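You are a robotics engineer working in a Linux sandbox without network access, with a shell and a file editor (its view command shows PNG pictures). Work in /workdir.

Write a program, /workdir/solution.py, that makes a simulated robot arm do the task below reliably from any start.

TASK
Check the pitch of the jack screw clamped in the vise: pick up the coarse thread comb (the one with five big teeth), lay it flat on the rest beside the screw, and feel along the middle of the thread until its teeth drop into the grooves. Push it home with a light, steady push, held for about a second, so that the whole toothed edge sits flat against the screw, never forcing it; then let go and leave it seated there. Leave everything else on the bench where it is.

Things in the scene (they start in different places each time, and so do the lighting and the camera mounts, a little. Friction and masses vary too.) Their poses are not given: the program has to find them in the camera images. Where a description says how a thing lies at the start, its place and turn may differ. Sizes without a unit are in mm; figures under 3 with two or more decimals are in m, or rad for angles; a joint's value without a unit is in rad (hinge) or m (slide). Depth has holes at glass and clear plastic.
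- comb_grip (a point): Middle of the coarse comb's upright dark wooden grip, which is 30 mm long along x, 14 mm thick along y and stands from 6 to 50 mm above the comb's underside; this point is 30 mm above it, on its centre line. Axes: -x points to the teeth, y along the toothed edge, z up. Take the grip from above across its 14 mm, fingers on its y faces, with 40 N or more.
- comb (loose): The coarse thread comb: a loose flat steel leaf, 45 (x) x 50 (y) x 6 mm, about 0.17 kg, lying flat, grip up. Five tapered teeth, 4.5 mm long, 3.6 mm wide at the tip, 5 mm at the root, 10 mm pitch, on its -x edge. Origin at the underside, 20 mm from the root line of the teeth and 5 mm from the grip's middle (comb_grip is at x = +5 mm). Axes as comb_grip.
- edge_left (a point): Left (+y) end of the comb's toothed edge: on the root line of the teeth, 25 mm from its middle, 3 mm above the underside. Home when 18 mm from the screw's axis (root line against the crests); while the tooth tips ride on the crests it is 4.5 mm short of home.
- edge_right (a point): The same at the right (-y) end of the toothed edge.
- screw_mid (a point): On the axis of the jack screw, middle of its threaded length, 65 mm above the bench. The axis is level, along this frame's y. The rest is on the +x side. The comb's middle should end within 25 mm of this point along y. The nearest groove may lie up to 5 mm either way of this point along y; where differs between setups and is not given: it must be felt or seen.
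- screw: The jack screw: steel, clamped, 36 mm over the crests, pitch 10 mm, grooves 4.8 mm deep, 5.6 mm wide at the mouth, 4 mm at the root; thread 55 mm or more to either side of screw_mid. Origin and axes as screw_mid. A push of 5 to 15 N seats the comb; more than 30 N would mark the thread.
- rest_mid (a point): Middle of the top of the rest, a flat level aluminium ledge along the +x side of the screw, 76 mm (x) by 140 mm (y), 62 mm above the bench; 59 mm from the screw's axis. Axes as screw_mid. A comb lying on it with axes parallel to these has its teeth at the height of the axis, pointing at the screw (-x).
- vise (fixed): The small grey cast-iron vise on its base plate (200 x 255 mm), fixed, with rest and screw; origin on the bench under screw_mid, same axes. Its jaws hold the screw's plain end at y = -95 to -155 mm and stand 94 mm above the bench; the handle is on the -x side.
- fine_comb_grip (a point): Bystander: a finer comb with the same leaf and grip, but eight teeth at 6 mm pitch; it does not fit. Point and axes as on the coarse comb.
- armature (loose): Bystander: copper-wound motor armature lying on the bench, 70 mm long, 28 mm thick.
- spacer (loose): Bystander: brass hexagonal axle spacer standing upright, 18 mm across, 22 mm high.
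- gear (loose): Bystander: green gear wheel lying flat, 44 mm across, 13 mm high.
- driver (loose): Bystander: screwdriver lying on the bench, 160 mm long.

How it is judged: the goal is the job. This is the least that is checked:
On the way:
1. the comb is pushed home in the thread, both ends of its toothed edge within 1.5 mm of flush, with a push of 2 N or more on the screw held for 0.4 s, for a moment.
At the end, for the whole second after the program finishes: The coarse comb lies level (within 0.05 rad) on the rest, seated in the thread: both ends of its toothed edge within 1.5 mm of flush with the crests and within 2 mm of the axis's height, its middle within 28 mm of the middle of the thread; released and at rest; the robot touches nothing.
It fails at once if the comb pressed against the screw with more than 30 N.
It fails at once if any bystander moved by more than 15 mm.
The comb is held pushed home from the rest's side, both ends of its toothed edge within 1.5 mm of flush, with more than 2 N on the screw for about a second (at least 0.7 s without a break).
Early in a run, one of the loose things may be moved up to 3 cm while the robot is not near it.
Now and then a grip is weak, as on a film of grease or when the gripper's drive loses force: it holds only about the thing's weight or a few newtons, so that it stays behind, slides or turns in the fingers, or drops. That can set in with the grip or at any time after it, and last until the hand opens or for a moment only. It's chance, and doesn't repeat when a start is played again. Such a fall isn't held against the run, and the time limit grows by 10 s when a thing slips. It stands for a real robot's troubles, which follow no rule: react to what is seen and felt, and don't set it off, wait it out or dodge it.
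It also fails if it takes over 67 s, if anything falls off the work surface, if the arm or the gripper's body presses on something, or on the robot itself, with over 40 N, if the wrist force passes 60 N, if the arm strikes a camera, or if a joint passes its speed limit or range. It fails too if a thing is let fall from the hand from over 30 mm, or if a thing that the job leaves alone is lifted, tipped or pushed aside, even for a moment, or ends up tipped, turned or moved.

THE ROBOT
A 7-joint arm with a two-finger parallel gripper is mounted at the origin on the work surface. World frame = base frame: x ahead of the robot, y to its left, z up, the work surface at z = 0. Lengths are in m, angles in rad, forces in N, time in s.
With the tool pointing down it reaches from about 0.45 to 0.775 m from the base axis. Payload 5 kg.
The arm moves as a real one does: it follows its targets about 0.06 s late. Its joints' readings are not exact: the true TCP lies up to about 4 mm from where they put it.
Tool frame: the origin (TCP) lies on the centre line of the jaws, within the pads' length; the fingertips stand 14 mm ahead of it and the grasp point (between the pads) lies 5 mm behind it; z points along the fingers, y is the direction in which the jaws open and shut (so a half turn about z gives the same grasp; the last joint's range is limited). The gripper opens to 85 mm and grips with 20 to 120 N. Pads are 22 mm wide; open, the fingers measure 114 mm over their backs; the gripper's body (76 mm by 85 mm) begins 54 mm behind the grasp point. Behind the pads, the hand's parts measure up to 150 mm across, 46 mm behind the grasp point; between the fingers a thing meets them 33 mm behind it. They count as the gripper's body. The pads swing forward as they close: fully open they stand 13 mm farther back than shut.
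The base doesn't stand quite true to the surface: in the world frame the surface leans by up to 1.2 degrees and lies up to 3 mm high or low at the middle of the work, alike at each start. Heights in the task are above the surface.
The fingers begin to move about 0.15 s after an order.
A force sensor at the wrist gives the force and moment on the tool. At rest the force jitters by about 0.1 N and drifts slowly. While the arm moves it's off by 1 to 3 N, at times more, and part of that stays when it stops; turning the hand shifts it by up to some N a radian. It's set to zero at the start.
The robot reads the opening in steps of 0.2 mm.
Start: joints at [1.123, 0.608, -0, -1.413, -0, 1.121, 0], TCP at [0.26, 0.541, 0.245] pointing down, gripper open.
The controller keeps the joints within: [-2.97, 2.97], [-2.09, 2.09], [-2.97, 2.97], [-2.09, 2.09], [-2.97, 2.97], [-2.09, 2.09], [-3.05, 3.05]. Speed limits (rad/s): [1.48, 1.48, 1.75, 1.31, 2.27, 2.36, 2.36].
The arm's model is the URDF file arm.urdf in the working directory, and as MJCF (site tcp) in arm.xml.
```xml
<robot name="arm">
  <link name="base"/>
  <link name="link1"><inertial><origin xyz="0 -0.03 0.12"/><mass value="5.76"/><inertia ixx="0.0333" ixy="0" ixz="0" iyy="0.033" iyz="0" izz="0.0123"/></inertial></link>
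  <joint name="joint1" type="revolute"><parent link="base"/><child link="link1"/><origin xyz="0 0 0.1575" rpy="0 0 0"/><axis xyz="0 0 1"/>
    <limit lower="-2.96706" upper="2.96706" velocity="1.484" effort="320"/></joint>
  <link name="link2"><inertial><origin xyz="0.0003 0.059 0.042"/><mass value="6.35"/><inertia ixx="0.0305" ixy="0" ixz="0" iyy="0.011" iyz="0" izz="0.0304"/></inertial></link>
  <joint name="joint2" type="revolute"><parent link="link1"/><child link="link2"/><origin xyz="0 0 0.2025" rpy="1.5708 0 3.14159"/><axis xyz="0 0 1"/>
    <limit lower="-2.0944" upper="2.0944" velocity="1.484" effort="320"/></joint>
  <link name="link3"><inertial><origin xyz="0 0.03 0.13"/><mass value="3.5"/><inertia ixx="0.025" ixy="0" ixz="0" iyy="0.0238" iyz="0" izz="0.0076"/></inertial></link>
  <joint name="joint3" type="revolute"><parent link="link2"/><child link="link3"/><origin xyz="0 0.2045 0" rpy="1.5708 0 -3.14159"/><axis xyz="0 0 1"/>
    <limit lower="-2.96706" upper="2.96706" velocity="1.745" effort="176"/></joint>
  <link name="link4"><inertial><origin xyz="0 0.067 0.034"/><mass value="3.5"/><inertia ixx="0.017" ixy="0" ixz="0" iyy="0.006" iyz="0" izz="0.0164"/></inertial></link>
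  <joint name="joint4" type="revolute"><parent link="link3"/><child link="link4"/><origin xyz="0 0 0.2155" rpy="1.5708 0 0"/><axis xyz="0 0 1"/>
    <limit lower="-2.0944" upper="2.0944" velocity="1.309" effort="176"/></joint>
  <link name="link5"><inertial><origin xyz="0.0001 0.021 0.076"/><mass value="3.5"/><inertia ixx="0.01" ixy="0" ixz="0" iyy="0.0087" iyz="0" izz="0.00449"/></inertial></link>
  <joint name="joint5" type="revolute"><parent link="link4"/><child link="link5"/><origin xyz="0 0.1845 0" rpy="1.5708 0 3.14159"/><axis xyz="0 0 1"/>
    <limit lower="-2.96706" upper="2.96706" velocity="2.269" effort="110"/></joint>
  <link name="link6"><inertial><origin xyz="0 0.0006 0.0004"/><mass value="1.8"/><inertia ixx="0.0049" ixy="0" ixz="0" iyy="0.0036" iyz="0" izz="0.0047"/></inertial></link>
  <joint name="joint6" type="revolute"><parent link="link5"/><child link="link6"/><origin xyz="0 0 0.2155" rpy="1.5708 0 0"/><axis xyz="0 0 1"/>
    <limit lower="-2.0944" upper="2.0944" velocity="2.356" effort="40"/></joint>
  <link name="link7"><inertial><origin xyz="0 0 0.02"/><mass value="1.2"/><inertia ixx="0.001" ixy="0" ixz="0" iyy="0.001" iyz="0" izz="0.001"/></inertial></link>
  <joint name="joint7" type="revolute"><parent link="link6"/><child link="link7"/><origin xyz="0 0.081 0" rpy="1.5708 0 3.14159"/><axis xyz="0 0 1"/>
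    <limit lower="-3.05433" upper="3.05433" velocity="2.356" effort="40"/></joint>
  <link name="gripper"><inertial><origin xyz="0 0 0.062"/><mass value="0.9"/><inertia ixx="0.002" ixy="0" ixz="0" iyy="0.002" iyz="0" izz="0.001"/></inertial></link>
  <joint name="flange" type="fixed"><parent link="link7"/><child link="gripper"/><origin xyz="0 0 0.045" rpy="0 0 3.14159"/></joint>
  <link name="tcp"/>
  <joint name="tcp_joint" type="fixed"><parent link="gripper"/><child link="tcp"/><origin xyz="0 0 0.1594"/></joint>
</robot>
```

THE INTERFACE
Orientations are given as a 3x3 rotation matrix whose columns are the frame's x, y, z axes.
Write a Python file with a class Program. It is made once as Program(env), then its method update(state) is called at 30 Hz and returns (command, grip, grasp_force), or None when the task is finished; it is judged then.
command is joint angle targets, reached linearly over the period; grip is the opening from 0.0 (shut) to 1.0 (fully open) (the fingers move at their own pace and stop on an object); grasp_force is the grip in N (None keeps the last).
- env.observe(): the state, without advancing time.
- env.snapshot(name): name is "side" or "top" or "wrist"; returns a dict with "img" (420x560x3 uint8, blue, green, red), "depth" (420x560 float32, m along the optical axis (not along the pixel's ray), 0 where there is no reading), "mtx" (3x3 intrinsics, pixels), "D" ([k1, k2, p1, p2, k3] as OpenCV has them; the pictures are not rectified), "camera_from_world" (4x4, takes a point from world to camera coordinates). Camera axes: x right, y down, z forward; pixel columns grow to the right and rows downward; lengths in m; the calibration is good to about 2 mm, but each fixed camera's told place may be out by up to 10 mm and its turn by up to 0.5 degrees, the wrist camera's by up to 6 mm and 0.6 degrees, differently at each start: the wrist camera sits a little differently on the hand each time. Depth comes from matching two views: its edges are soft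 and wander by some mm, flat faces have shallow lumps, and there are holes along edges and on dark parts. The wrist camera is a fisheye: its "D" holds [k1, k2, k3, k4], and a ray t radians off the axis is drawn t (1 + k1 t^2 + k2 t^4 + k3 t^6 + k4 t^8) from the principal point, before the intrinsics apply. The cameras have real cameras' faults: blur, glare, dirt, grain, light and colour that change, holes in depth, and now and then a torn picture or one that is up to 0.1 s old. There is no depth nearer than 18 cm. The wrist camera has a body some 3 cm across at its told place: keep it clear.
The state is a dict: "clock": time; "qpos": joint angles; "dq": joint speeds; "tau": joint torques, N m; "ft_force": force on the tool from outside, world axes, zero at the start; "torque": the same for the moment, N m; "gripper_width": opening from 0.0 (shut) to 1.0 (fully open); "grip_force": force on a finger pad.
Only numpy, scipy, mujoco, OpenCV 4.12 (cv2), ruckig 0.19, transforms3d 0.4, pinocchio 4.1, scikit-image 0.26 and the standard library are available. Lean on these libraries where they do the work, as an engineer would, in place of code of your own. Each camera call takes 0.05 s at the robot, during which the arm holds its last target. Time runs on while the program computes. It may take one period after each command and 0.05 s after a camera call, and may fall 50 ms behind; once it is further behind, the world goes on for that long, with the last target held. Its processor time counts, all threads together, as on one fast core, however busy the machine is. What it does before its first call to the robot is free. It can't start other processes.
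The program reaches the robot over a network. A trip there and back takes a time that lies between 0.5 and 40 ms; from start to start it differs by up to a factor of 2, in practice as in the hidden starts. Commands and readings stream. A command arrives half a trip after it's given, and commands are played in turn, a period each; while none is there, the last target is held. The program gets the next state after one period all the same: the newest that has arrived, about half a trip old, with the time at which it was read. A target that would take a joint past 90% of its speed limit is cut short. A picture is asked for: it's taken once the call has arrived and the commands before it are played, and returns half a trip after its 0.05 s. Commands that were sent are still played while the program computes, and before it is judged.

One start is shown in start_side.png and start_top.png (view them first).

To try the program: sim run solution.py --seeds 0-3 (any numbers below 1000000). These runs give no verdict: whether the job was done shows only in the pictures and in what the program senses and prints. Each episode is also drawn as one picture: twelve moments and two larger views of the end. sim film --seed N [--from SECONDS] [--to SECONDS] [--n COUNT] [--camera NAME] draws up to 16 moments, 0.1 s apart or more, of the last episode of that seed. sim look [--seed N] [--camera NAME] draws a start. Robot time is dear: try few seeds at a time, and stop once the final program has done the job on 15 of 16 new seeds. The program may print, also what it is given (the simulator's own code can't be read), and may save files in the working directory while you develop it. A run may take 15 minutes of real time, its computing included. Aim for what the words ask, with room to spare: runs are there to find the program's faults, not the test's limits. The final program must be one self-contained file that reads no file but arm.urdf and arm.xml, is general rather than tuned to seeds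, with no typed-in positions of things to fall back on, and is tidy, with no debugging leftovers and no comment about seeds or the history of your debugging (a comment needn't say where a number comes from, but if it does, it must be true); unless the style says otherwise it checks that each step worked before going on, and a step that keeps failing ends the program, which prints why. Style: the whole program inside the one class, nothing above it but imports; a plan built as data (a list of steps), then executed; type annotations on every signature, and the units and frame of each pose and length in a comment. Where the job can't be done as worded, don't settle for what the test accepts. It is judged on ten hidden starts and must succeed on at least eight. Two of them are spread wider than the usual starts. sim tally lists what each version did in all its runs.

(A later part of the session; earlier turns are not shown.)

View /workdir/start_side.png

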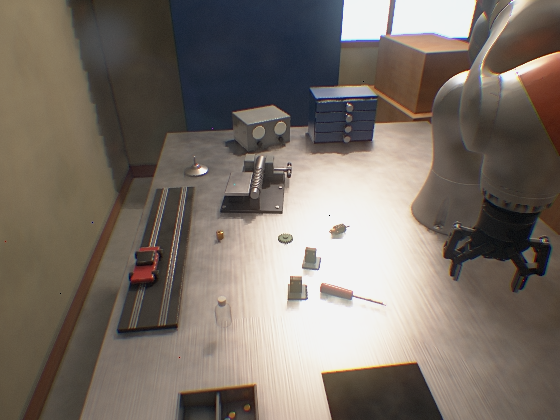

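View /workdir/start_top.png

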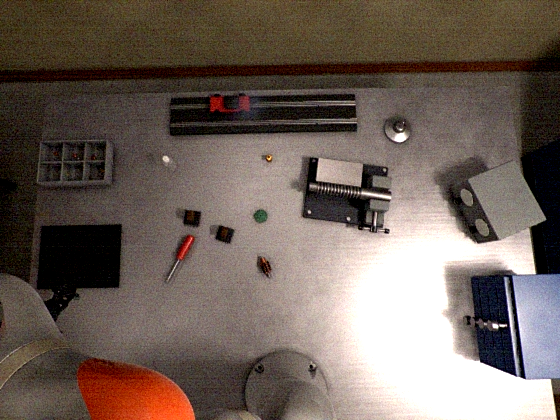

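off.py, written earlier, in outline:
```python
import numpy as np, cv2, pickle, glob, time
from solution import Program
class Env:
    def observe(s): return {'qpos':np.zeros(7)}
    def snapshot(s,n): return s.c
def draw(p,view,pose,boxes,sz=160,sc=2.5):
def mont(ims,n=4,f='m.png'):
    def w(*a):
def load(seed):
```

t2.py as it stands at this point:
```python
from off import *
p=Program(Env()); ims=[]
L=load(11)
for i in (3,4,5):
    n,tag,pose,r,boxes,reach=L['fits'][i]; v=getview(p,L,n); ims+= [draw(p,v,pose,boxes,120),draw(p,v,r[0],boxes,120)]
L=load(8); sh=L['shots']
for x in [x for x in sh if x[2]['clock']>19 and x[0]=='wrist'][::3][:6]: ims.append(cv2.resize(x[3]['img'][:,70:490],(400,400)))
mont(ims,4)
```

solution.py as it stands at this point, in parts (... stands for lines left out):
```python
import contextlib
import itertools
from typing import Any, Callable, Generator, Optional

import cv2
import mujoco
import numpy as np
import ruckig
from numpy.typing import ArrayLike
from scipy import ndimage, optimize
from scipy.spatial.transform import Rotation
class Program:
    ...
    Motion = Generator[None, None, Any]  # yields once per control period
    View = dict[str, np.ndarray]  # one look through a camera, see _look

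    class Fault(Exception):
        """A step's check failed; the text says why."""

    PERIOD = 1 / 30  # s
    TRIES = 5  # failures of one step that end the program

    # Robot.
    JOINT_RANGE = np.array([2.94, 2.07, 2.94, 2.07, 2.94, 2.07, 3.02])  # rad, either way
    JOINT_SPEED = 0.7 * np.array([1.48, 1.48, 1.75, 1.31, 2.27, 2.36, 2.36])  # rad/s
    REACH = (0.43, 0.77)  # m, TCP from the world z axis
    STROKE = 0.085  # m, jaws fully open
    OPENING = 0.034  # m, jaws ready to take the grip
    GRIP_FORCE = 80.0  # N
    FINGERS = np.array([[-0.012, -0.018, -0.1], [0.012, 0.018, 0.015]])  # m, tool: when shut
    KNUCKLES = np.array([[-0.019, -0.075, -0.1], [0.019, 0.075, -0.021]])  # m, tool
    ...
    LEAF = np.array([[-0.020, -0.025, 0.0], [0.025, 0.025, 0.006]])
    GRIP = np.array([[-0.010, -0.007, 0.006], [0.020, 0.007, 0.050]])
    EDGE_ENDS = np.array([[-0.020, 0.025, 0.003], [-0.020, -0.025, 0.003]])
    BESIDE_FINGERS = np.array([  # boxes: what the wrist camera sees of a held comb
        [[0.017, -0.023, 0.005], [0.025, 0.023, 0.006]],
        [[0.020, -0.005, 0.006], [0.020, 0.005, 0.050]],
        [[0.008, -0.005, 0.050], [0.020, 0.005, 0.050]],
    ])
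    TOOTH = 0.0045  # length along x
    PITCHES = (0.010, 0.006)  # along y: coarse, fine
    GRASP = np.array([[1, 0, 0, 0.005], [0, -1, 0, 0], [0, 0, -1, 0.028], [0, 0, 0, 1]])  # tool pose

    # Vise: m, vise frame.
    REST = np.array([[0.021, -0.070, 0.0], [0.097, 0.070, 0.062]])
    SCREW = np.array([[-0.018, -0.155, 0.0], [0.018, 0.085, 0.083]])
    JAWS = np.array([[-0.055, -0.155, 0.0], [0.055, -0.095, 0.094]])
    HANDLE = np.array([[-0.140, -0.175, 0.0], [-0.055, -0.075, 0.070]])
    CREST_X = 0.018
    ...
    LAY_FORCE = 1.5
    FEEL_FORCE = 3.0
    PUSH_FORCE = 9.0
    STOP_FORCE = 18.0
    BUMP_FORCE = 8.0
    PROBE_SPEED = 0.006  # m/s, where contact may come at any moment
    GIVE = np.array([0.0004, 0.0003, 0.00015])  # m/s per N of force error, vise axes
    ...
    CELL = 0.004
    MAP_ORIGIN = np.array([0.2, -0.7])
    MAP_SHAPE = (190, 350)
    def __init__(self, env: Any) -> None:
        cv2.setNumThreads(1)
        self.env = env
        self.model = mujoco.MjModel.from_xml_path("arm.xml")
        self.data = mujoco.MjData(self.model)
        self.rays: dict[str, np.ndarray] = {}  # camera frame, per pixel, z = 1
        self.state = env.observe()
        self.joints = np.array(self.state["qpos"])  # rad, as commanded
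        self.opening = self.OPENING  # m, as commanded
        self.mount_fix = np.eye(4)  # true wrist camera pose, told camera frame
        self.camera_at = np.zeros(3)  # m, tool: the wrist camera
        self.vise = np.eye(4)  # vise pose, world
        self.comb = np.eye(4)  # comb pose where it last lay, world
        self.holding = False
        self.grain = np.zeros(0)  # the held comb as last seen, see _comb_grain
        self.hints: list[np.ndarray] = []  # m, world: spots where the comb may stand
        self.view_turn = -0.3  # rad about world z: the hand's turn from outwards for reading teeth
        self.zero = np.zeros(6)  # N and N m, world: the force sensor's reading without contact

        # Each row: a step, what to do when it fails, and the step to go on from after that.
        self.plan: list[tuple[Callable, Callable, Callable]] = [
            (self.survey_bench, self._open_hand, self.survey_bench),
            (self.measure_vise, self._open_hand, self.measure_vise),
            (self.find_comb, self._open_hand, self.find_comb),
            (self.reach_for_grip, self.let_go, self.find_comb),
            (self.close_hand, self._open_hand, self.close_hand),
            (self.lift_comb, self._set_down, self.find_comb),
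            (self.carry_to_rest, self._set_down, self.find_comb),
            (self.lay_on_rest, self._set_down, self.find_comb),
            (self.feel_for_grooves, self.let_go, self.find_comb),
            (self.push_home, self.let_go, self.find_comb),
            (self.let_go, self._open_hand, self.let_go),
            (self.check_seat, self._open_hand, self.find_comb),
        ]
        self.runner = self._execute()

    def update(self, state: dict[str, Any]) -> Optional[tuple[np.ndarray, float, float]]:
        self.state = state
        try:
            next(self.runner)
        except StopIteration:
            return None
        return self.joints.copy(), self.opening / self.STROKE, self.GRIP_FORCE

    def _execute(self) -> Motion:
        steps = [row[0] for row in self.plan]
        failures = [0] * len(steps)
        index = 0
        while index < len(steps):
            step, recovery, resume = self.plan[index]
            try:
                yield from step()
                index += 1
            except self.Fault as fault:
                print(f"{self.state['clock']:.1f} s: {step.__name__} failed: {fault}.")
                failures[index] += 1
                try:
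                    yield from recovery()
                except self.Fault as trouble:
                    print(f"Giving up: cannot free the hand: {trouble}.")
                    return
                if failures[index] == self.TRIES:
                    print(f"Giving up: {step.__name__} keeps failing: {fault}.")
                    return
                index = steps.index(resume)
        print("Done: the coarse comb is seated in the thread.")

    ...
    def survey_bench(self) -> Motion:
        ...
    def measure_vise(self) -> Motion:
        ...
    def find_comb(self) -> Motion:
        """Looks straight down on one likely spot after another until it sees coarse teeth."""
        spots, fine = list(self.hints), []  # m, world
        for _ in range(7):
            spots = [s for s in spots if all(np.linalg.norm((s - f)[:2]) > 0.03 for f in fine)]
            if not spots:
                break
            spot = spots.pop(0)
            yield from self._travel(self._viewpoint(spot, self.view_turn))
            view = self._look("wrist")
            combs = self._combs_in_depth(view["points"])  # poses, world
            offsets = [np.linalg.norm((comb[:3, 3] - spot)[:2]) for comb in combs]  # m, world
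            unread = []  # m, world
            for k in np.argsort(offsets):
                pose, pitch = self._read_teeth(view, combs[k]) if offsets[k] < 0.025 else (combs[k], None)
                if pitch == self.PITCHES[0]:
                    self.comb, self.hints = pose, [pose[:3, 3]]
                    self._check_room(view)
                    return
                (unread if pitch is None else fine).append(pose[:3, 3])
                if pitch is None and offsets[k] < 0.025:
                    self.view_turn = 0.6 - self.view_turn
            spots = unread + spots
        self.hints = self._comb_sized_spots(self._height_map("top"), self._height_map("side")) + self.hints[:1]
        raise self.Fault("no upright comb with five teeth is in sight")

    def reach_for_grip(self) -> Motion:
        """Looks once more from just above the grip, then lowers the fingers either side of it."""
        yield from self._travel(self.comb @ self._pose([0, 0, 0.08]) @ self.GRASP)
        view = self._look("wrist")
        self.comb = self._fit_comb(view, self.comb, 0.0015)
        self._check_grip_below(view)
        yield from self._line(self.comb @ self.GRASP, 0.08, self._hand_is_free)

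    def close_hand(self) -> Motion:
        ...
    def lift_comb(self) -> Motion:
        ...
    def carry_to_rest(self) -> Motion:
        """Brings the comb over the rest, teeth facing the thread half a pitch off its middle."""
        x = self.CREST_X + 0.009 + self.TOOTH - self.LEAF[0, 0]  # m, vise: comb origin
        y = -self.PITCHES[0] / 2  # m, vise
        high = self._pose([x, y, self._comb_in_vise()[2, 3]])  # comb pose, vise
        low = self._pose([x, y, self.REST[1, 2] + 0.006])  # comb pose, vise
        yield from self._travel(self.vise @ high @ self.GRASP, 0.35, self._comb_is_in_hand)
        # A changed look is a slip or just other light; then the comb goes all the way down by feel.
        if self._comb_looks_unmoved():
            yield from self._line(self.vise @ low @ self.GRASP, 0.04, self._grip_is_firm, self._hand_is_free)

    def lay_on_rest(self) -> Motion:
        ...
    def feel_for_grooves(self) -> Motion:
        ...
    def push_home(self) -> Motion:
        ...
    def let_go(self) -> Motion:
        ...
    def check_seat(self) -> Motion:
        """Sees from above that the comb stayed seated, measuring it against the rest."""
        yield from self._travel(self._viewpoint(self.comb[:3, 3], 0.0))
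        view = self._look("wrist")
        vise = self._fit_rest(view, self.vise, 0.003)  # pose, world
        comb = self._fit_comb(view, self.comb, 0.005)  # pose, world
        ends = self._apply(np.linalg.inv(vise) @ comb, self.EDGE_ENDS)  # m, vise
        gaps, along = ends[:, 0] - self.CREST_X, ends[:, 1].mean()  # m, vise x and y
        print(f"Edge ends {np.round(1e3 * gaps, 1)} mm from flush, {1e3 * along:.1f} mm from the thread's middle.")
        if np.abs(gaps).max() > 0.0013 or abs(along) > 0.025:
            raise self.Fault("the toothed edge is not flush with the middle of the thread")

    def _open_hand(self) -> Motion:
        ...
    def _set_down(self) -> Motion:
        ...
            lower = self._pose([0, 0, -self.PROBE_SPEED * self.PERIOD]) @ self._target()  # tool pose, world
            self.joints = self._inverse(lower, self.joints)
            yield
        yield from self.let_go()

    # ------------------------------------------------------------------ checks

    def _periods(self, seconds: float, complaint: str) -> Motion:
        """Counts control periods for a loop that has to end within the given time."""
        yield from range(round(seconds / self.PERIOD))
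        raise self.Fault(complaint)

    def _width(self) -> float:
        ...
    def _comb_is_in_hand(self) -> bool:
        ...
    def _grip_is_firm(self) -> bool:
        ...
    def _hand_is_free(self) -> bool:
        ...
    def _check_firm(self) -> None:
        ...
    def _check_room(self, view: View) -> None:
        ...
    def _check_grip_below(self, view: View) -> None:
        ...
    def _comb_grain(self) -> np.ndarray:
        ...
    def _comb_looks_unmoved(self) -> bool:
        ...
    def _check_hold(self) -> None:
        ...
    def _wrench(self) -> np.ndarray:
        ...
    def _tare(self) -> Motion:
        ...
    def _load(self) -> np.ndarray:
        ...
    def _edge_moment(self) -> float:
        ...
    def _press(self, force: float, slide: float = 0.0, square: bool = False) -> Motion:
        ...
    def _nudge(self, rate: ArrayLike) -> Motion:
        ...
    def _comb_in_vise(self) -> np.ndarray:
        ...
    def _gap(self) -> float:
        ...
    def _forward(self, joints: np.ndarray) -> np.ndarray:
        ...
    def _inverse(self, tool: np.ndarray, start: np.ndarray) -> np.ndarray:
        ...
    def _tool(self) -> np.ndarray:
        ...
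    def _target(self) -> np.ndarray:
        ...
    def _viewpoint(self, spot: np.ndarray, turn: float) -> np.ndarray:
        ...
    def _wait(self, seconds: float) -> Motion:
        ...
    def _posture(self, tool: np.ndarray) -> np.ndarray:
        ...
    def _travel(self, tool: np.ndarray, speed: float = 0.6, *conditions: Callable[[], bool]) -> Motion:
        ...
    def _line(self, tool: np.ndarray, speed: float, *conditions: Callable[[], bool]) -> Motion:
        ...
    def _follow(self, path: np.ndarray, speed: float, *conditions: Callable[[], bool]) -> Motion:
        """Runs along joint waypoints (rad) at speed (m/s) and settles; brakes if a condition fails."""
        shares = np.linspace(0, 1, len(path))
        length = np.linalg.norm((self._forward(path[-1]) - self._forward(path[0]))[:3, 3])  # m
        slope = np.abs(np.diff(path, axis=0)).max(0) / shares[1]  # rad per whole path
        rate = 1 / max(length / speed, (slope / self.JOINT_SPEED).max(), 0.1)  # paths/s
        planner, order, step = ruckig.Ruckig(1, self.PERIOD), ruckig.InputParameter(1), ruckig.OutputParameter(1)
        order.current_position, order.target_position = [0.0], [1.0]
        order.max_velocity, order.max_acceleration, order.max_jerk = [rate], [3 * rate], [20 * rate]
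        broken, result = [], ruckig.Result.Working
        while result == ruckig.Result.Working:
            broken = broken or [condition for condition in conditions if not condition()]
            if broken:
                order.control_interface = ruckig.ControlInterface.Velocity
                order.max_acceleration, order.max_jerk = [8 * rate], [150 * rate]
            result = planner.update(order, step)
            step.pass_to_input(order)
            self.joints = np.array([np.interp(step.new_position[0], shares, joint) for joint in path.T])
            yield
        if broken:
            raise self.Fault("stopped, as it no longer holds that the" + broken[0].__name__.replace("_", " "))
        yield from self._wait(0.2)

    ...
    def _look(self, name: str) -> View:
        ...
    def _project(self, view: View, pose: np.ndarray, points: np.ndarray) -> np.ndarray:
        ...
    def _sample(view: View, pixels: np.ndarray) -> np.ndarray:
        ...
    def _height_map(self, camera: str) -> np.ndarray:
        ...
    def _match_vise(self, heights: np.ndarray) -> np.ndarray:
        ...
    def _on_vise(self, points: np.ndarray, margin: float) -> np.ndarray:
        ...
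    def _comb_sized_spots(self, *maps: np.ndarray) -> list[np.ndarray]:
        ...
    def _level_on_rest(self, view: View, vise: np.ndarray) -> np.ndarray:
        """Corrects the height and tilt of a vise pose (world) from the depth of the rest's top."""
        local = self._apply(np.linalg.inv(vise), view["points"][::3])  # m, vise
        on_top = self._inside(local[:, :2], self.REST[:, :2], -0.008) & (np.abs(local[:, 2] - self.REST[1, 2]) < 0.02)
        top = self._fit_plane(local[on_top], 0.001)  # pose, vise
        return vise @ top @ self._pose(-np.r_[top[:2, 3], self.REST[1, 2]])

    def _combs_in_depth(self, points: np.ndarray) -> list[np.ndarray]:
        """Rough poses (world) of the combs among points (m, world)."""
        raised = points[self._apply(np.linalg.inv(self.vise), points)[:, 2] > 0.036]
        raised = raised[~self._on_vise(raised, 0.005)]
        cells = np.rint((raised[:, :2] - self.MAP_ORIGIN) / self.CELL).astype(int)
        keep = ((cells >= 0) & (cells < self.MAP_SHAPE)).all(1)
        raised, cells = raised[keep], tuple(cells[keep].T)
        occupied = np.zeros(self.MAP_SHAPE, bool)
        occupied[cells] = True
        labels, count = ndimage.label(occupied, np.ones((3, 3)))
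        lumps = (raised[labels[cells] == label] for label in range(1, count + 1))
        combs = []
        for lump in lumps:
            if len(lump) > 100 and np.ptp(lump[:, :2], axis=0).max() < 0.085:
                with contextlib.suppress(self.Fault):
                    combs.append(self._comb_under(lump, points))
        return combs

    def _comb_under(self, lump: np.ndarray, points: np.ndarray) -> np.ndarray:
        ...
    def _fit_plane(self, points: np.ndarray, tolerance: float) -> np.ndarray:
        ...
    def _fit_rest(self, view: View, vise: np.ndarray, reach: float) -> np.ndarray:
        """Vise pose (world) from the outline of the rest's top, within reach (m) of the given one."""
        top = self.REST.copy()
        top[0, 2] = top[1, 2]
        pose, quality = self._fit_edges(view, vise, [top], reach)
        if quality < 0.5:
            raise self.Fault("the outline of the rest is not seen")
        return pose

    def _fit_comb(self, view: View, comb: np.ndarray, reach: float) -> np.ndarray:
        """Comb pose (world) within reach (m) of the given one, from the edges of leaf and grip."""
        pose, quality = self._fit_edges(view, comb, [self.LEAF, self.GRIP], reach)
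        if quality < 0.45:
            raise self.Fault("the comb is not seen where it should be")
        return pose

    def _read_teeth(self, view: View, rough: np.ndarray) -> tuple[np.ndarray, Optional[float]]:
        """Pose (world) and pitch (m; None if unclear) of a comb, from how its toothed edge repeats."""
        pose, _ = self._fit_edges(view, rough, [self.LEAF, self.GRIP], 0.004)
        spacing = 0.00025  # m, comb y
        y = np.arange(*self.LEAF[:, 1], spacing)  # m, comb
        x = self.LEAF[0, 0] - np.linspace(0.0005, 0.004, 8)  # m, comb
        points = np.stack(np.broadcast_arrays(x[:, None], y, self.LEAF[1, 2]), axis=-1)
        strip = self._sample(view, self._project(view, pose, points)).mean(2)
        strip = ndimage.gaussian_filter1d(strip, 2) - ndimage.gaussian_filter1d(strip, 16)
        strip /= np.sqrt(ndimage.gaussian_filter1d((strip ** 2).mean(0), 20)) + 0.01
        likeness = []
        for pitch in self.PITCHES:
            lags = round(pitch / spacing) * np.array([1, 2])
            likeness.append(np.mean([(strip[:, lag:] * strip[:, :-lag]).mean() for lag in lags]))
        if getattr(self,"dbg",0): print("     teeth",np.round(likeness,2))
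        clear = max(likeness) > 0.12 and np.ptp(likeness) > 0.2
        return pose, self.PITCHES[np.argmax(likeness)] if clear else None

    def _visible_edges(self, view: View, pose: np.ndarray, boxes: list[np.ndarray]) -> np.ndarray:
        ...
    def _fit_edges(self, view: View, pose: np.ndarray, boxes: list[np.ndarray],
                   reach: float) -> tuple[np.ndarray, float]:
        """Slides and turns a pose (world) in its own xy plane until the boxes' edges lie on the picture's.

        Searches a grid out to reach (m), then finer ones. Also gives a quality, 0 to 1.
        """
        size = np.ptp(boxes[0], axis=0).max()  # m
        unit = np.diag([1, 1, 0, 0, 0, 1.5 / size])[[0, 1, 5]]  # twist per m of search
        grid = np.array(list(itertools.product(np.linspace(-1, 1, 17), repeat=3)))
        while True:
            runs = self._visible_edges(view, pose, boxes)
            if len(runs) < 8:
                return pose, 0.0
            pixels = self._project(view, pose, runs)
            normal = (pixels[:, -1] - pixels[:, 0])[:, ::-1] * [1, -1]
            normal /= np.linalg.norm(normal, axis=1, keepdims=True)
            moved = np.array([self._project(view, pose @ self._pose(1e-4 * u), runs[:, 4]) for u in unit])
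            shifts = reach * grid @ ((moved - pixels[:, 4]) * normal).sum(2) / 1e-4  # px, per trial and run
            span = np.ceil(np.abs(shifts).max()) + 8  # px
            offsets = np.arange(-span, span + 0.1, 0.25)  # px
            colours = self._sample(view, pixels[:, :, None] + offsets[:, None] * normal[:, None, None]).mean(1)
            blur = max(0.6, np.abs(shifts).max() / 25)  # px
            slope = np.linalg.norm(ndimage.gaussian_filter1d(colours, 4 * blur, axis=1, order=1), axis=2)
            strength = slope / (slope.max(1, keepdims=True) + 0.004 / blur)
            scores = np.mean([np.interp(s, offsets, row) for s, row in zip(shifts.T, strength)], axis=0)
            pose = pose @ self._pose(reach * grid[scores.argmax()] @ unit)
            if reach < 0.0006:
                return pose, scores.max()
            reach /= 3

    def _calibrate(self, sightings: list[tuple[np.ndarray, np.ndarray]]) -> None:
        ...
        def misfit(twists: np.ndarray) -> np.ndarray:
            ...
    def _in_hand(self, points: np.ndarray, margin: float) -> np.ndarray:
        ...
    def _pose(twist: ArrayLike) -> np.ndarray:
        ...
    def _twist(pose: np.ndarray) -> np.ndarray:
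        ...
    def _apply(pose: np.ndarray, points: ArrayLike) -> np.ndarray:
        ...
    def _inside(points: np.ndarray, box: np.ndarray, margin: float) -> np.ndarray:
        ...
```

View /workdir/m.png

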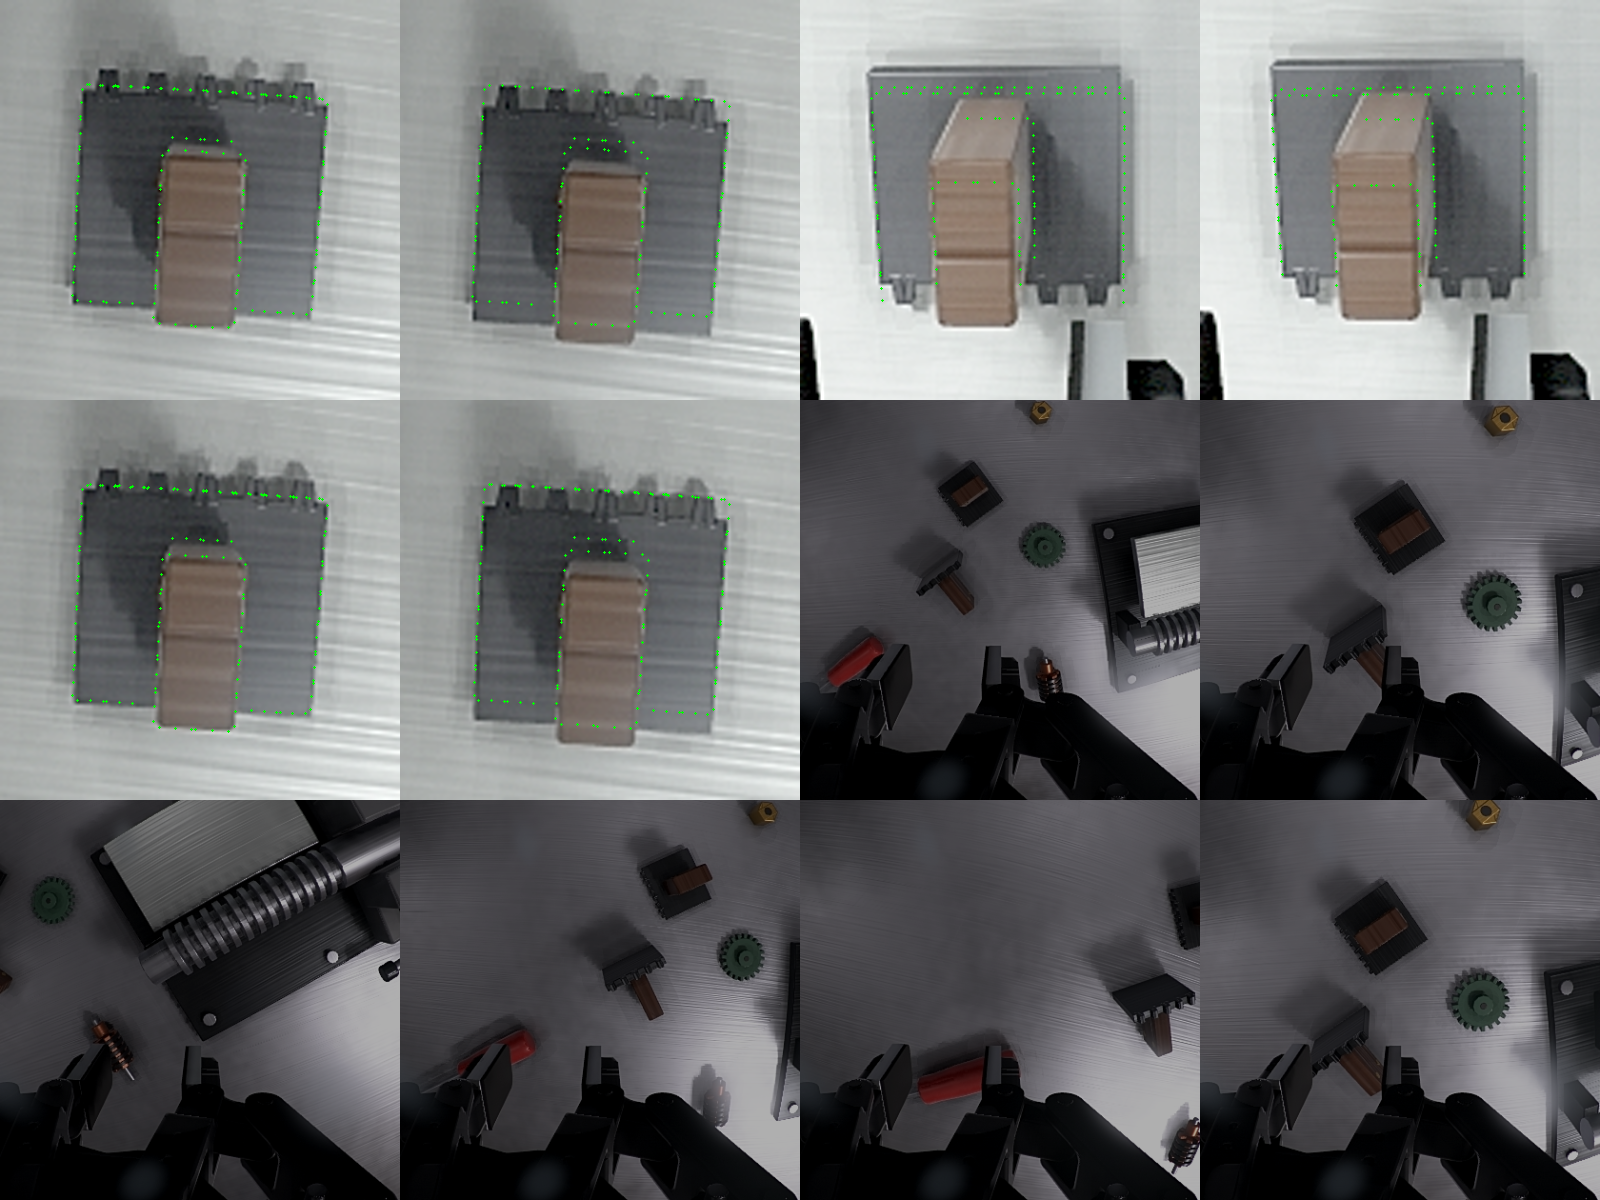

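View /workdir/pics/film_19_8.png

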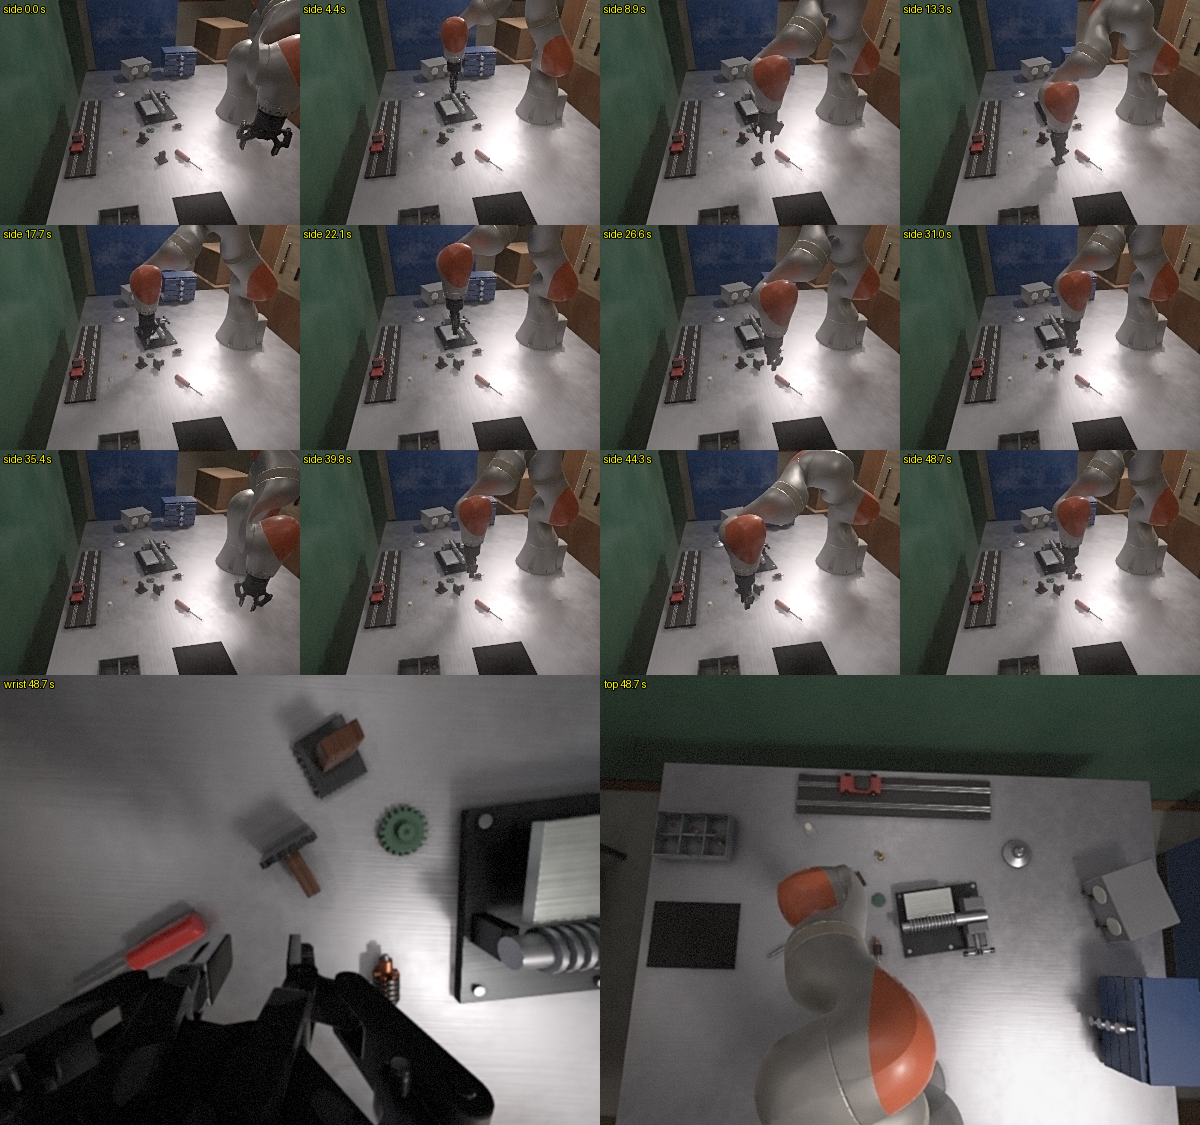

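```bash
cd /workdir; cp solution.py old.py; python3 - <<'E'
s=open('solution.py').read()
a='''            slope = np.linalg.norm(ndimage.gaussian_filter1d(colours, 4 * blur, axis=1, order=1), axis=2)
            strength = slope / (slope.max(1, keepdims=True) + 0.004 / blur)
'''
b='''            # A true edge is a step at two scales; the streaks of brushed metal show at the fine one only.
            fine, wide = (k * ndimage.gaussian_filter1d(colours, k, axis=1, order=1) for k in (4 * blur, 10))
            step = np.sqrt(np.maximum((fine * wide).sum(2), 0))
            strength = step / (step.max(1, keepdims=True) + 0.05)
'''
assert a in s; open('solution.py','w').write(s.replace(a,b))
E
cat > t2.py <<'E'
from off import *
import old
p=Program(Env()); o=old.Program(Env()); np.set_printoptions(formatter={'float':'{:6.2f}'.format})
for seed in range(12):
    L=load(seed)
    for f in L['fits']:
        n,tag,pose,r,boxes=f[:5]; v=getview(p,L,n)
        if v is None or p._width()<.02: continue
        o.state=p.state; out=''
        for q in (o,p):
            P,Q=q._fit_edges(v,pose,boxes,max(f[-1],.005)); out+=' | %.2f %s'%(Q,1e3*p._twist(np.linalg.inv(pose)@P)[[0,1,5]])
        out+=' off %.2f'%max(p._fit_edges(v,P@p._pose(d),boxes,.0015)[1] for d in ([.006,0,0],[-.006,0,0],[0,.006,0]))
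        if len(boxes)==2:
            c=[np.linalg.inv(P)@c for c in p._combs_in_depth(v['points'])]; c=[x for x in c if np.linalg.norm(x[:3,3])<.02]
            out+=' depth '+(str(1e3*p._twist(c[0])) if c else 'NONE')
        print(seed,tag[:5],len(boxes),out)
E
python3 t2.py
```

```text
0 measu 1  | 0.93 [ -6.63  -8.52 -30.75] | 0.89 [ -6.63  -8.52 -30.75] off 0.61
0 measu 1  | 0.94 [ -4.44   5.19  -0.00] | 0.90 [ -4.44   5.19  -0.00] off 0.65
0 find_ 2  | 0.71 [ -1.04  -0.62   6.25] | 0.68 [ -1.04  -0.83   6.25] off 0.50 depth [  1.05   0.83   0.02   0.01  -0.07  -6.22]
0 find_ 2  | 0.76 [  0.42  -0.97  -0.00] | 0.69 [  0.42  -0.97   2.08] off 0.60 depth [ -0.41   0.97   0.02  -0.06  -0.04  -2.16]
0 grasp 2  | 0.73 [  0.07  -0.21  -6.25] | 0.65 [  0.20  -0.21  -6.25] off 0.53 depth [  1.22   0.01  -0.10   2.19   9.13  17.82]
0 check 1  | 0.84 [  0.00  -0.21  -0.00] | 0.84 [  0.14  -0.21  -0.00] off 0.63
0 check 2  | 0.74 [  0.42  -0.63   6.25] | 0.70 [  0.42  -0.63   6.25] off 0.55 depth [ -0.32   0.56  -0.35   0.31   0.84  15.85]
1 measu 1  | 0.93 [ -1.41 -13.86   2.98] | 0.90 [ -1.41 -13.86   2.98] off 0.66
1 measu 1  | 0.94 [  7.41   3.98   1.98] | 0.91 [  7.41   3.98   1.98] off 0.66
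1 find_ 2  | 0.71 [ -0.69   0.63   0.00] | 0.60 [ -0.69   0.62  -4.17] off 0.49 depth [  0.68  -0.62   0.03   0.08   0.25   4.16]
1 grasp 2  | 0.62 [  0.21   0.42  -6.25] | 0.47 [  1.05   0.41   0.00] off 0.40 depth [  1.24   0.18   0.02  11.19   3.06  10.11]
1 check 1  | 0.89 [  0.21   0.00  -0.00] | 0.86 [  0.21   0.00  -0.00] off 0.56
1 check 2  | 0.77 [  1.25  -0.56   4.17] | 0.68 [  1.25  -0.83   0.00] off 0.47 depth [  0.56   0.81  -0.19  -0.73   0.44 -27.42]
2 measu 1  | 0.93 [ -8.17  -8.82   7.94] | 0.90 [ -8.08  -8.82   5.95] off 0.52
2 measu 1  | 0.93 [ -3.61   8.06  -0.00] | 0.91 [ -3.61   8.06  -0.00] off 0.55
2 find_ 2  | 0.78 [  0.21  -0.83  12.50] | 0.72 [  0.21  -0.83  12.50] off 0.50 depth [ -0.20   0.84   0.02   0.04   0.05 -12.46]
2 find_ 2  | 0.71 [  0.76  -0.62   0.00] | 0.69 [  0.76  -0.62   0.00] off 0.55 depth [ -0.76   0.63   0.02   0.09  -0.00   0.06]
2 grasp 2  | 0.70 [ -0.21   0.76  -4.17] | 0.65 [  1.18   0.75  -8.33] off 0.44 depth [ -0.03   0.37  -0.12   0.88  -4.93 -12.88]
2 check 1  | 0.87 [  0.21  -0.42   0.00] | 0.86 [  0.21  -0.42   0.00] off 0.59
2 check 2  | 0.69 [  0.50  -0.16 -17.50] | 0.68 [  0.66  -0.25  -7.50] off 0.51 depth [  0.42   0.59   0.08   0.93  -5.41   1.43]
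3 measu 1  | 0.95 [ -3.38   7.18 -45.97] | 0.92 [ -3.35   7.11 -44.97] off 0.68
3 measu 1  | 0.96 [  0.00   0.83   2.98] | 0.93 [  0.00   0.83   2.98] off 0.69
3 find_ 2  | 0.77 [  0.42  -0.62 -12.50] | 0.72 [  0.56  -0.62 -18.75] off 0.55 depth [ -0.56   0.62   0.02   0.08  -0.13  18.73]
3 grasp 2  | 0.70 [ -0.21  -0.21  -0.00] | 0.59 [  0.63  -0.21  -0.00] off 0.45 depth [  0.55   0.01  -0.02  -4.97  -2.05   2.29]
3 check 1  | 0.90 [  0.00  -0.21  -0.00] | 0.87 [  0.00  -0.21  -0.00] off 0.66
3 check 2  | 0.78 [  0.50  -0.50  -7.50] | 0.75 [  0.50  -0.50  -7.50] off 0.51 depth [  0.40   0.72  -0.07   4.38   4.84   6.38]
4 measu 1  | 0.95 [  4.72  -0.74   8.93] | 0.93 [  4.72  -0.65   8.93] off 0.61
4 measu 1  | 0.94 [  0.19  -0.19   0.00] | 0.92 [  0.19  -0.19   0.00] off 0.73
4 find_ 2  | 0.82 [  0.63  -0.42   0.00] | 0.78 [  0.63  -0.42   0.00] off 0.53 depth [ -0.62   0.42   0.03   0.13  -0.07  -0.05]
4 find_ 2  | 0.77 [ -0.63  -0.21 -12.50] | 0.71 [ -0.63  -0.21 -12.50] off 0.61 depth [  0.62   0.22   0.02   0.01   0.09  12.52]
4 grasp 2  | 0.72 [  0.21   0.07   0.00] | 0.68 [  0.21   0.21   0.00] off 0.48 depth [  1.82  -0.64  -0.11  -4.20  12.87  36.88]
4 find_ 2  | 0.75 [ -0.62  -0.63  -0.00] | 0.70 [ -0.49  -0.63  -0.00] off 0.61 depth [  0.48   0.66   0.03  -0.16   0.11  -0.02]
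4 grasp 2  | 0.73 [  0.21  -0.14  -0.00] | 0.69 [  0.21  -0.07  -0.00] off 0.50 depth [  1.65  -0.10  -0.17   0.88  11.33   0.53]
4 find_ 2  | 0.75 [ -0.28  -0.21   0.00] | 0.69 [ -0.28  -0.21   0.00] off 0.61 depth [  0.28   0.22   0.03   0.29   0.01  -0.03]
4 grasp 2  | 0.74 [ -0.62   0.00   0.00] | 0.70 [  0.21   0.00   0.00] off 0.50 depth [  1.90  -0.28  -0.19  -1.13   6.34  -1.50]
4 check 1  | 0.89 [  0.00  -0.00  -0.00] | 0.88 [  0.00  -0.00  -0.00] off 0.58
4 check 2  | 0.81 [  0.42  -0.62   0.00] | 0.76 [  0.42  -0.62   0.00] off 0.59 depth [  0.45   0.37  -0.24  -0.19   2.44   7.04]
5 measu 1  | 0.94 [  5.83   1.28 -51.59] | 0.92 [  5.76   1.16 -50.60] off 0.61
5 measu 1  | 0.95 [ -3.61  -6.02  -0.00] | 0.93 [ -3.61  -5.93  -0.99] off 0.67
5 find_ 2  | 0.83 [ -0.14  -0.21   6.25] | 0.78 [ -0.14  -0.21   6.25] off 0.56 depth [  0.15   0.21   0.02  -0.01  -0.16  -6.29]
5 find_ 2  | 0.71 [  0.28   0.28   2.08] | 0.66 [  0.21   0.21  -0.00] off 0.53 depth [ -0.20  -0.21   0.02  -0.00  -0.16  -0.12]
5 grasp 2  | 0.60 [  0.20   0.42  -0.00] | 0.56 [  4.37   0.42  -6.25] off 0.58 depth [ -1.35  -0.13  -0.12   4.17   2.81  11.54]
5 check 1  | 0.88 [  0.21  -0.21  -0.00] | 0.86 [  0.21  -0.21  -0.00] off 0.63
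5 check 2  | 0.75 [  0.76  -0.62  -2.08] | 0.73 [  0.83  -0.62  -6.25] off 0.50 depth [  0.30   0.39  -0.13   1.06   5.15  -4.26]
6 measu 1  | 0.95 [ -1.91   0.95   7.61] | 0.91 [ -1.91   0.95   7.61] off 0.71
6 measu 1  | 0.97 [ -2.69   2.22   0.99] | 0.92 [ -2.59   2.22  -0.00] off 0.66
6 find_ 2  | 0.79 [ -0.07   0.69  14.58] | 0.67 [ -0.00   0.62  12.50] off 0.52 depth [ -0.01  -0.63   0.02  -0.12   0.08 -12.55]
6 reach 2  | 0.65 [  0.83   0.41  -6.25] | 0.56 [  0.90   0.42  -0.00] off 0.50 depth [  0.85   0.28  -0.04   5.93  -0.70   8.74]
6 find_ 2  | 0.78 [ -0.84   0.20  18.75] | 0.69 [ -0.83   0.41  12.50] off 0.56 depth [  0.81  -0.42   0.02   0.13   0.23 -12.43]
6 reach 2  | 0.68 [  0.62   1.25  -6.25] | 0.63 [  0.63   1.32 -10.42] off 0.49 depth [  0.77   0.48   0.11  17.46  10.75   9.98]
6 find_ 2  | 0.82 [ -0.63  -0.00  -0.00] | 0.70 [ -0.63  -0.00  -0.00] off 0.54 depth [  0.62  -0.01   0.03  -0.11   0.09  -0.00]
6 reach 2  | 0.73 [  0.13   0.42  -6.25] | 0.63 [  0.07   0.49  -4.17] off 0.51 depth [  0.87   0.25  -0.06   8.03  11.41  12.98]
6 check 1  | 0.89 [  0.21  -0.21  -0.00] | 0.85 [  0.21  -0.21  -0.00] off 0.58
6 check 2  | 0.75 [  0.90  -0.69   4.17] | 0.67 [  0.97  -0.76   2.08] off 0.53 depth [ -0.04   0.32  -0.30   0.65   6.85  16.16]
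7 measu 1  | 0.97 [ -7.13   0.10   7.94] | 0.93 [ -7.13   0.10   7.94] off 0.66
7 measu 1  | 0.97 [  1.67   2.78   0.00] | 0.93 [  1.67   2.78   0.00] off 0.64
7 find_ 2  | 0.72 [  0.48  -0.21  -6.25] | 0.65 [  0.42  -0.21  -0.00] off 0.48 depth [ -0.42   0.21   0.02   0.04   0.01   0.04]
7 find_ 2  | 0.66 [ -0.49   0.49   2.08] | 0.63 [ -0.42   0.42   0.00] off 0.59 depth [  0.42  -0.42   0.03  -0.00  -0.01   0.16]
7 reach 2  | 0.74 [ -0.28   0.07  -4.17] | 0.67 [  0.42   0.00   0.00] off 0.56 depth [  2.33   0.11  -0.04   4.86   2.98   0.76]
7 find_ 2  | 0.67 [ -0.42   0.21   6.25] | 0.59 [ -0.42   0.21   6.25] off 0.52 depth [  0.42  -0.21   0.02   0.13  -0.04  -6.28]
7 reach 2  | 0.72 [ -0.28   0.35  -2.08] | 0.66 [  0.42   0.35  -0.00] off 0.56 depth [  2.40  -0.19  -0.14   5.34  -3.73 -13.90]
7 find_ 2  | 0.75 [ -0.41  -0.28 -12.50] | 0.67 [ -0.28  -0.35 -12.50] off 0.58 depth [  0.28   0.34   0.02  -0.19  -0.06  12.48]
7 reach 2  | 0.63 [ -0.21   0.14   0.00] | 0.59 [  0.49   0.14   0.00] off 0.48 depth [  2.41  -0.27  -0.19   1.49  -0.94   6.82]
7 check 1  | 0.89 [  0.21  -0.00  -0.00] | 0.85 [  0.21  -0.00  -0.00] off 0.60
7 check 2  | 0.72 [  1.04  -0.42   6.25] | 0.65 [  1.11  -0.42  -0.00] off 0.52 depth [ -0.09   0.64  -0.31   0.90   5.16 -25.69]
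8 find_ 2  | 0.81 [ -0.07   0.49 -16.67] | 0.74 [ -0.28   0.49 -16.67] off 0.64 depth [  0.28  -0.49   0.03  -0.02   0.17  16.69]
8 reach 2  | 0.68 [  0.62   0.76   0.00] | 0.57 [  1.53   0.69  -4.17] off 0.47 depth [  0.76   0.01  -0.28   1.99   7.57  22.81]
8 find_ 2  | 0.73 [  0.42  -0.62  -6.25] | 0.70 [  0.42  -0.62  -0.00] off 0.51 depth [ -0.41   0.63   0.03   0.00  -0.11   0.00]
8 find_ 2  | 0.78 [  0.21  -0.20  12.50] | 0.75 [  0.21  -0.20  12.50] off 0.55 depth [ -0.20   0.21   0.02   0.03  -0.15 -12.45]
8 find_ 2  | 0.78 [ -0.21  -0.42  -6.25] | 0.74 [ -0.21  -0.42 -12.50] off 0.51 depth [  0.22   0.42   0.02   0.03  -0.21  12.55]
9 measu 1  | 0.84 [-10.67  -5.81 -13.89] | 0.85 [-10.67  -5.81 -13.89] off 0.53
9 measu 1  | 0.82 [ -4.81  -0.28  -0.00] | 0.84 [ -4.81  -0.28  -0.00] off 0.56
9 find_ 2  | 0.72 [  0.21  -0.42  -6.25] | 0.66 [  0.21  -0.42  -6.25] off 0.52 depth [ -0.21   0.42   0.03   0.02   0.07   6.37]
9 find_ 2  | 0.69 [  0.20   0.41 -12.50] | 0.65 [  0.20   0.41 -12.50] off 0.51 depth [ -0.20  -0.41   0.02   0.10  -0.09  12.34]
9 reach 2  | 0.54 [  0.49  -0.14  -2.08] | 0.54 [  1.39  -0.06  29.17] off 0.43 depth [  0.27   0.28  -0.33   4.55  -1.86 -23.12]
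9 check 1  | 0.80 [ -0.00  -0.42   0.00] | 0.81 [ -0.00  -0.42   0.00] off 0.58
9 check 2  | 0.65 [  0.42  -0.83  -0.00] | 0.61 [  0.49  -0.90   4.17] off 0.48 depth [ -0.01   0.01  -0.31  -0.75  14.58  -3.77]
10 measu 1  | 0.96 [ -7.11  -3.81 -39.68] | 0.92 [ -7.11  -3.81 -39.68] off 0.65
10 measu 1  | 0.96 [  6.11   7.22  -0.00] | 0.92 [  6.11   7.22  -0.00] off 0.67
10 find_ 2  | 0.74 [ -0.62  -0.49   0.00] | 0.66 [ -0.28  -0.49  -8.33] off 0.48 depth [  0.28   0.48   0.03  -0.07  -0.04   8.40]
10 find_ 2  | 0.68 [ -0.76  -0.14   2.08] | 0.64 [ -0.83  -0.42  -0.00] off 0.53 depth [  0.83   0.42   0.03   0.08   0.07  -0.02]
10 reach 2  | 0.75 [ -0.42   0.41  -6.25] | 0.66 [  1.39   0.36   4.17] off 0.44 depth [  0.54   0.05  -0.18   0.84   6.51   1.35]
10 check 1  | 0.90 [  0.21  -0.21   2.23] | 0.87 [  0.21  -0.21   2.23] off 0.56
10 check 2  | 0.77 [  1.46  -0.83   0.00] | 0.73 [  1.46  -0.83   0.00] off 0.53 depth [  0.39   0.62  -0.19   2.38  -0.51   1.13]
11 measu 1  | 0.95 [  7.84  -2.60 -28.44] | 0.92 [  7.86  -2.70 -27.78] off 0.58
11 measu 1  | 0.96 [ -7.22   7.31   0.00] | 0.93 [ -7.22   7.31   0.00] off 0.69
11 find_ 2  | 0.79 [  0.21  -0.62  43.75] | 0.76 [  0.07  -0.62  43.75] off 0.58 depth [ -0.06   0.63   0.03  -0.05   0.35 -44.34]
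11 find_ 2  | 0.67 [ -3.12   0.00  -6.25] | 0.61 [ -3.12   0.00  -6.25] off 0.60 depth [  3.15   0.02   0.02  -0.05  -0.51   6.28]
11 reach 2  | 0.66 [  4.37   0.62  -0.00] | 0.55 [  4.24   0.62   2.08] off 0.45 depth [  1.15   0.29  -0.13  -2.30 -16.61 -22.32]
11 find_ 2  | 0.69 [ -3.54   0.21  -0.00] | 0.65 [ -3.40   0.21  -0.00] off 0.59 depth [  3.39  -0.21   0.02  -0.06   0.11  -0.03]
11 reach 2  | 0.65 [  4.37   0.62  -0.00] | 0.57 [  4.38   0.49  -0.00] off 0.45 depth [  0.89   0.03  -0.17   0.42 -13.25   6.56]
11 find_ 2  | 0.69 [ -3.13   0.21  -0.00] | 0.65 [ -3.13   0.21  -0.00] off 0.59 depth [  3.13  -0.21   0.02  -0.03  -0.15  -0.02]
11 reach 2  | 0.63 [  4.58   0.62  -6.25] | 0.58 [  4.37   0.42  -0.00] off 0.44 depth [  1.01   0.35  -0.12  -1.56 -13.56 -10.62]
```

```bash
cd /workdir; cp old.py solution.py; python3 - <<'E'
s=open('solution.py').read()
def rep(a,b):
    global s
    assert s.count(a)==1,a
    s=s.replace(a,b)
def blk(a,b,new):
    global s
    i=s.index(a); j=s.index(b,i); s=s[:i]+new+s[j:]
s=''.join(l for l in s.splitlines(True) if '"dbg"' not in l)
blk('        # Each row:','        self.runner','''        # Each row: a step, how often it may be tried, what to do when it fails, and where to resume.
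        self.plan: list[tuple[Callable, int, Callable, Callable]] = [
            (self.survey_bench, 3, self._open_hand, self.survey_bench),
            (self.measure_vise, 3, self._open_hand, self.measure_vise),
            (self.find_comb, 3, self._open_hand, self.find_comb),
            (self.reach_for_grip, 4, self.let_go, self.find_comb),
            (self.close_hand, 6, self._open_hand, self.close_hand),
            (self.lift_comb, 5, self._set_down, self.find_comb),
            (self.carry_to_rest, 3, self._set_down, self.find_comb),
            (self.lay_on_rest, 3, self._set_down, self.find_comb),
            (self.feel_for_grooves, 3, self.let_go, self.find_comb),
            (self.push_home, 3, self.let_go, self.find_comb),
            (self.let_go, 2, self._open_hand, self.let_go),
            (self.check_seat, 2, self._open_hand, self.find_comb),
        ]
''')
rep("step, recovery, resume = ","step, tries, recovery, resume = ")
rep("== self.TRIES","== tries")
rep("    TRIES = 5  # failures of one step that end the program\n","")
blk('    def _fit_comb','        spacing = ','''    def _trim_comb(self, view: View, comb: np.ndarray) -> np.ndarray:
        """Trims a comb pose (world) by its edges; a wider search would catch on the steel's streaks."""
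        return self._fit_edges(view, comb, [self.LEAF, self.GRIP], 0.001)[0]

    def _read_pitch(self, view: View, comb: np.ndarray) -> Optional[float]:
        """Pitch (m; None if unclear) of the comb at a pose (world), from how its edge repeats."""
''')
rep("self._project(view, pose, points)).mean(2)","self._project(view, comb, points)).mean(2)")
rep("return pose, self.PITCHES[np.argmax","return self.PITCHES[np.argmax")
blk('            combs = self._combs_in_depth(view["points"])','            spots = unread + spots','''            unread = []  # m, world
            for offset, comb in self._combs_around(view, spot):  # m and pose, world
                below = offset < 0.025
                pitch = self._read_pitch(view, comb) if below else None  # m, comb y
                if pitch == self.COARSE_PITCH:
                    self.comb, self.hints = comb, [comb[:3, 3]]
                    self._check_room(view)
                    return
                (fine if pitch == self.FINE_PITCH else unread).append(comb[:3, 3])
                if below and pitch is None:
                    self.view_turns.reverse()
''')
rep("self._viewpoint(spot, self.view_turn)","self._viewpoint(spot, self.view_turns[0])")
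rep("self.view_turn = -0.3  # rad about world z: the hand's turn from outwards for reading teeth","self.view_turns = [-0.3, 0.9]  # rad, world z: hand turns for reading teeth, the first in use")
rep("    PITCHES = (0.010, 0.006)  # along y: coarse, fine\n","    COARSE_PITCH = 0.010  # along y\n    FINE_PITCH = 0.006  # along y\n")
rep("-self.PITCHES[0] / 2","-self.COARSE_PITCH / 2")
rep("        likeness = []\n        for pitch in self.PITCHES:","        pitches, likeness = (self.COARSE_PITCH, self.FINE_PITCH), []\n        for pitch in pitches:")
rep("return self.PITCHES[np.argmax","return pitches[np.argmax")
rep("self._fit_comb(view, self.comb, 0.0015)","self._trim_comb(view, self.comb)")
rep('''        comb = self._fit_comb(view, self.comb, 0.005)  # pose, world
        ends = self._apply(np.linalg.inv(vise) @ comb,''','''        combs = self._combs_around(view, self.comb[:3, 3])  # m and pose, world
        if not combs:
            raise self.Fault("the comb is not seen on the rest")
        ends = self._apply(np.linalg.inv(vise) @ combs[0][1],''')
rep('''    def _combs_in_depth(self, points: np.ndarray) -> list[np.ndarray]:
        """Rough poses (world) of the combs among points (m, world)."""
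''','''    def _combs_around(self, view: View, spot: np.ndarray) -> list[tuple[float, np.ndarray]]:
        """Upright combs in a view, nearest first: level distance (m) from spot (m, world), pose (world)."""
        points = view["points"]  # m, world
''')
rep('''combs.append(self._comb_under(lump, points))
        return combs
''','''combs.append(self._trim_comb(view, self._comb_under(lump, points)))
        offsets = [np.linalg.norm((comb[:3, 3] - spot)[:2]) for comb in combs]  # m, world
        return [(offsets[k], combs[k]) for k in np.argsort(offsets)]
''')
rep("if quality < 0.5:","if quality < 0.6:")
rep("def _periods(self, seconds: float, complaint: str) -> Motion:","def _periods(self, seconds: float, complaint: str) -> Iterator[int]:")
rep("Generator, Optional","Generator, Iterator, Optional")
rep('''            raise self.Fault("stopped, as it no longer holds that the" + broken[0].__name__.replace("_", " "))''','''            raise self.Fault(f"braked, as '{broken[0].__name__.replace('_', ' ').strip()}' no longer holds")''')
open('solution.py','w').write(s)
E
cat -n solution.py | sed -n 1,430p
```

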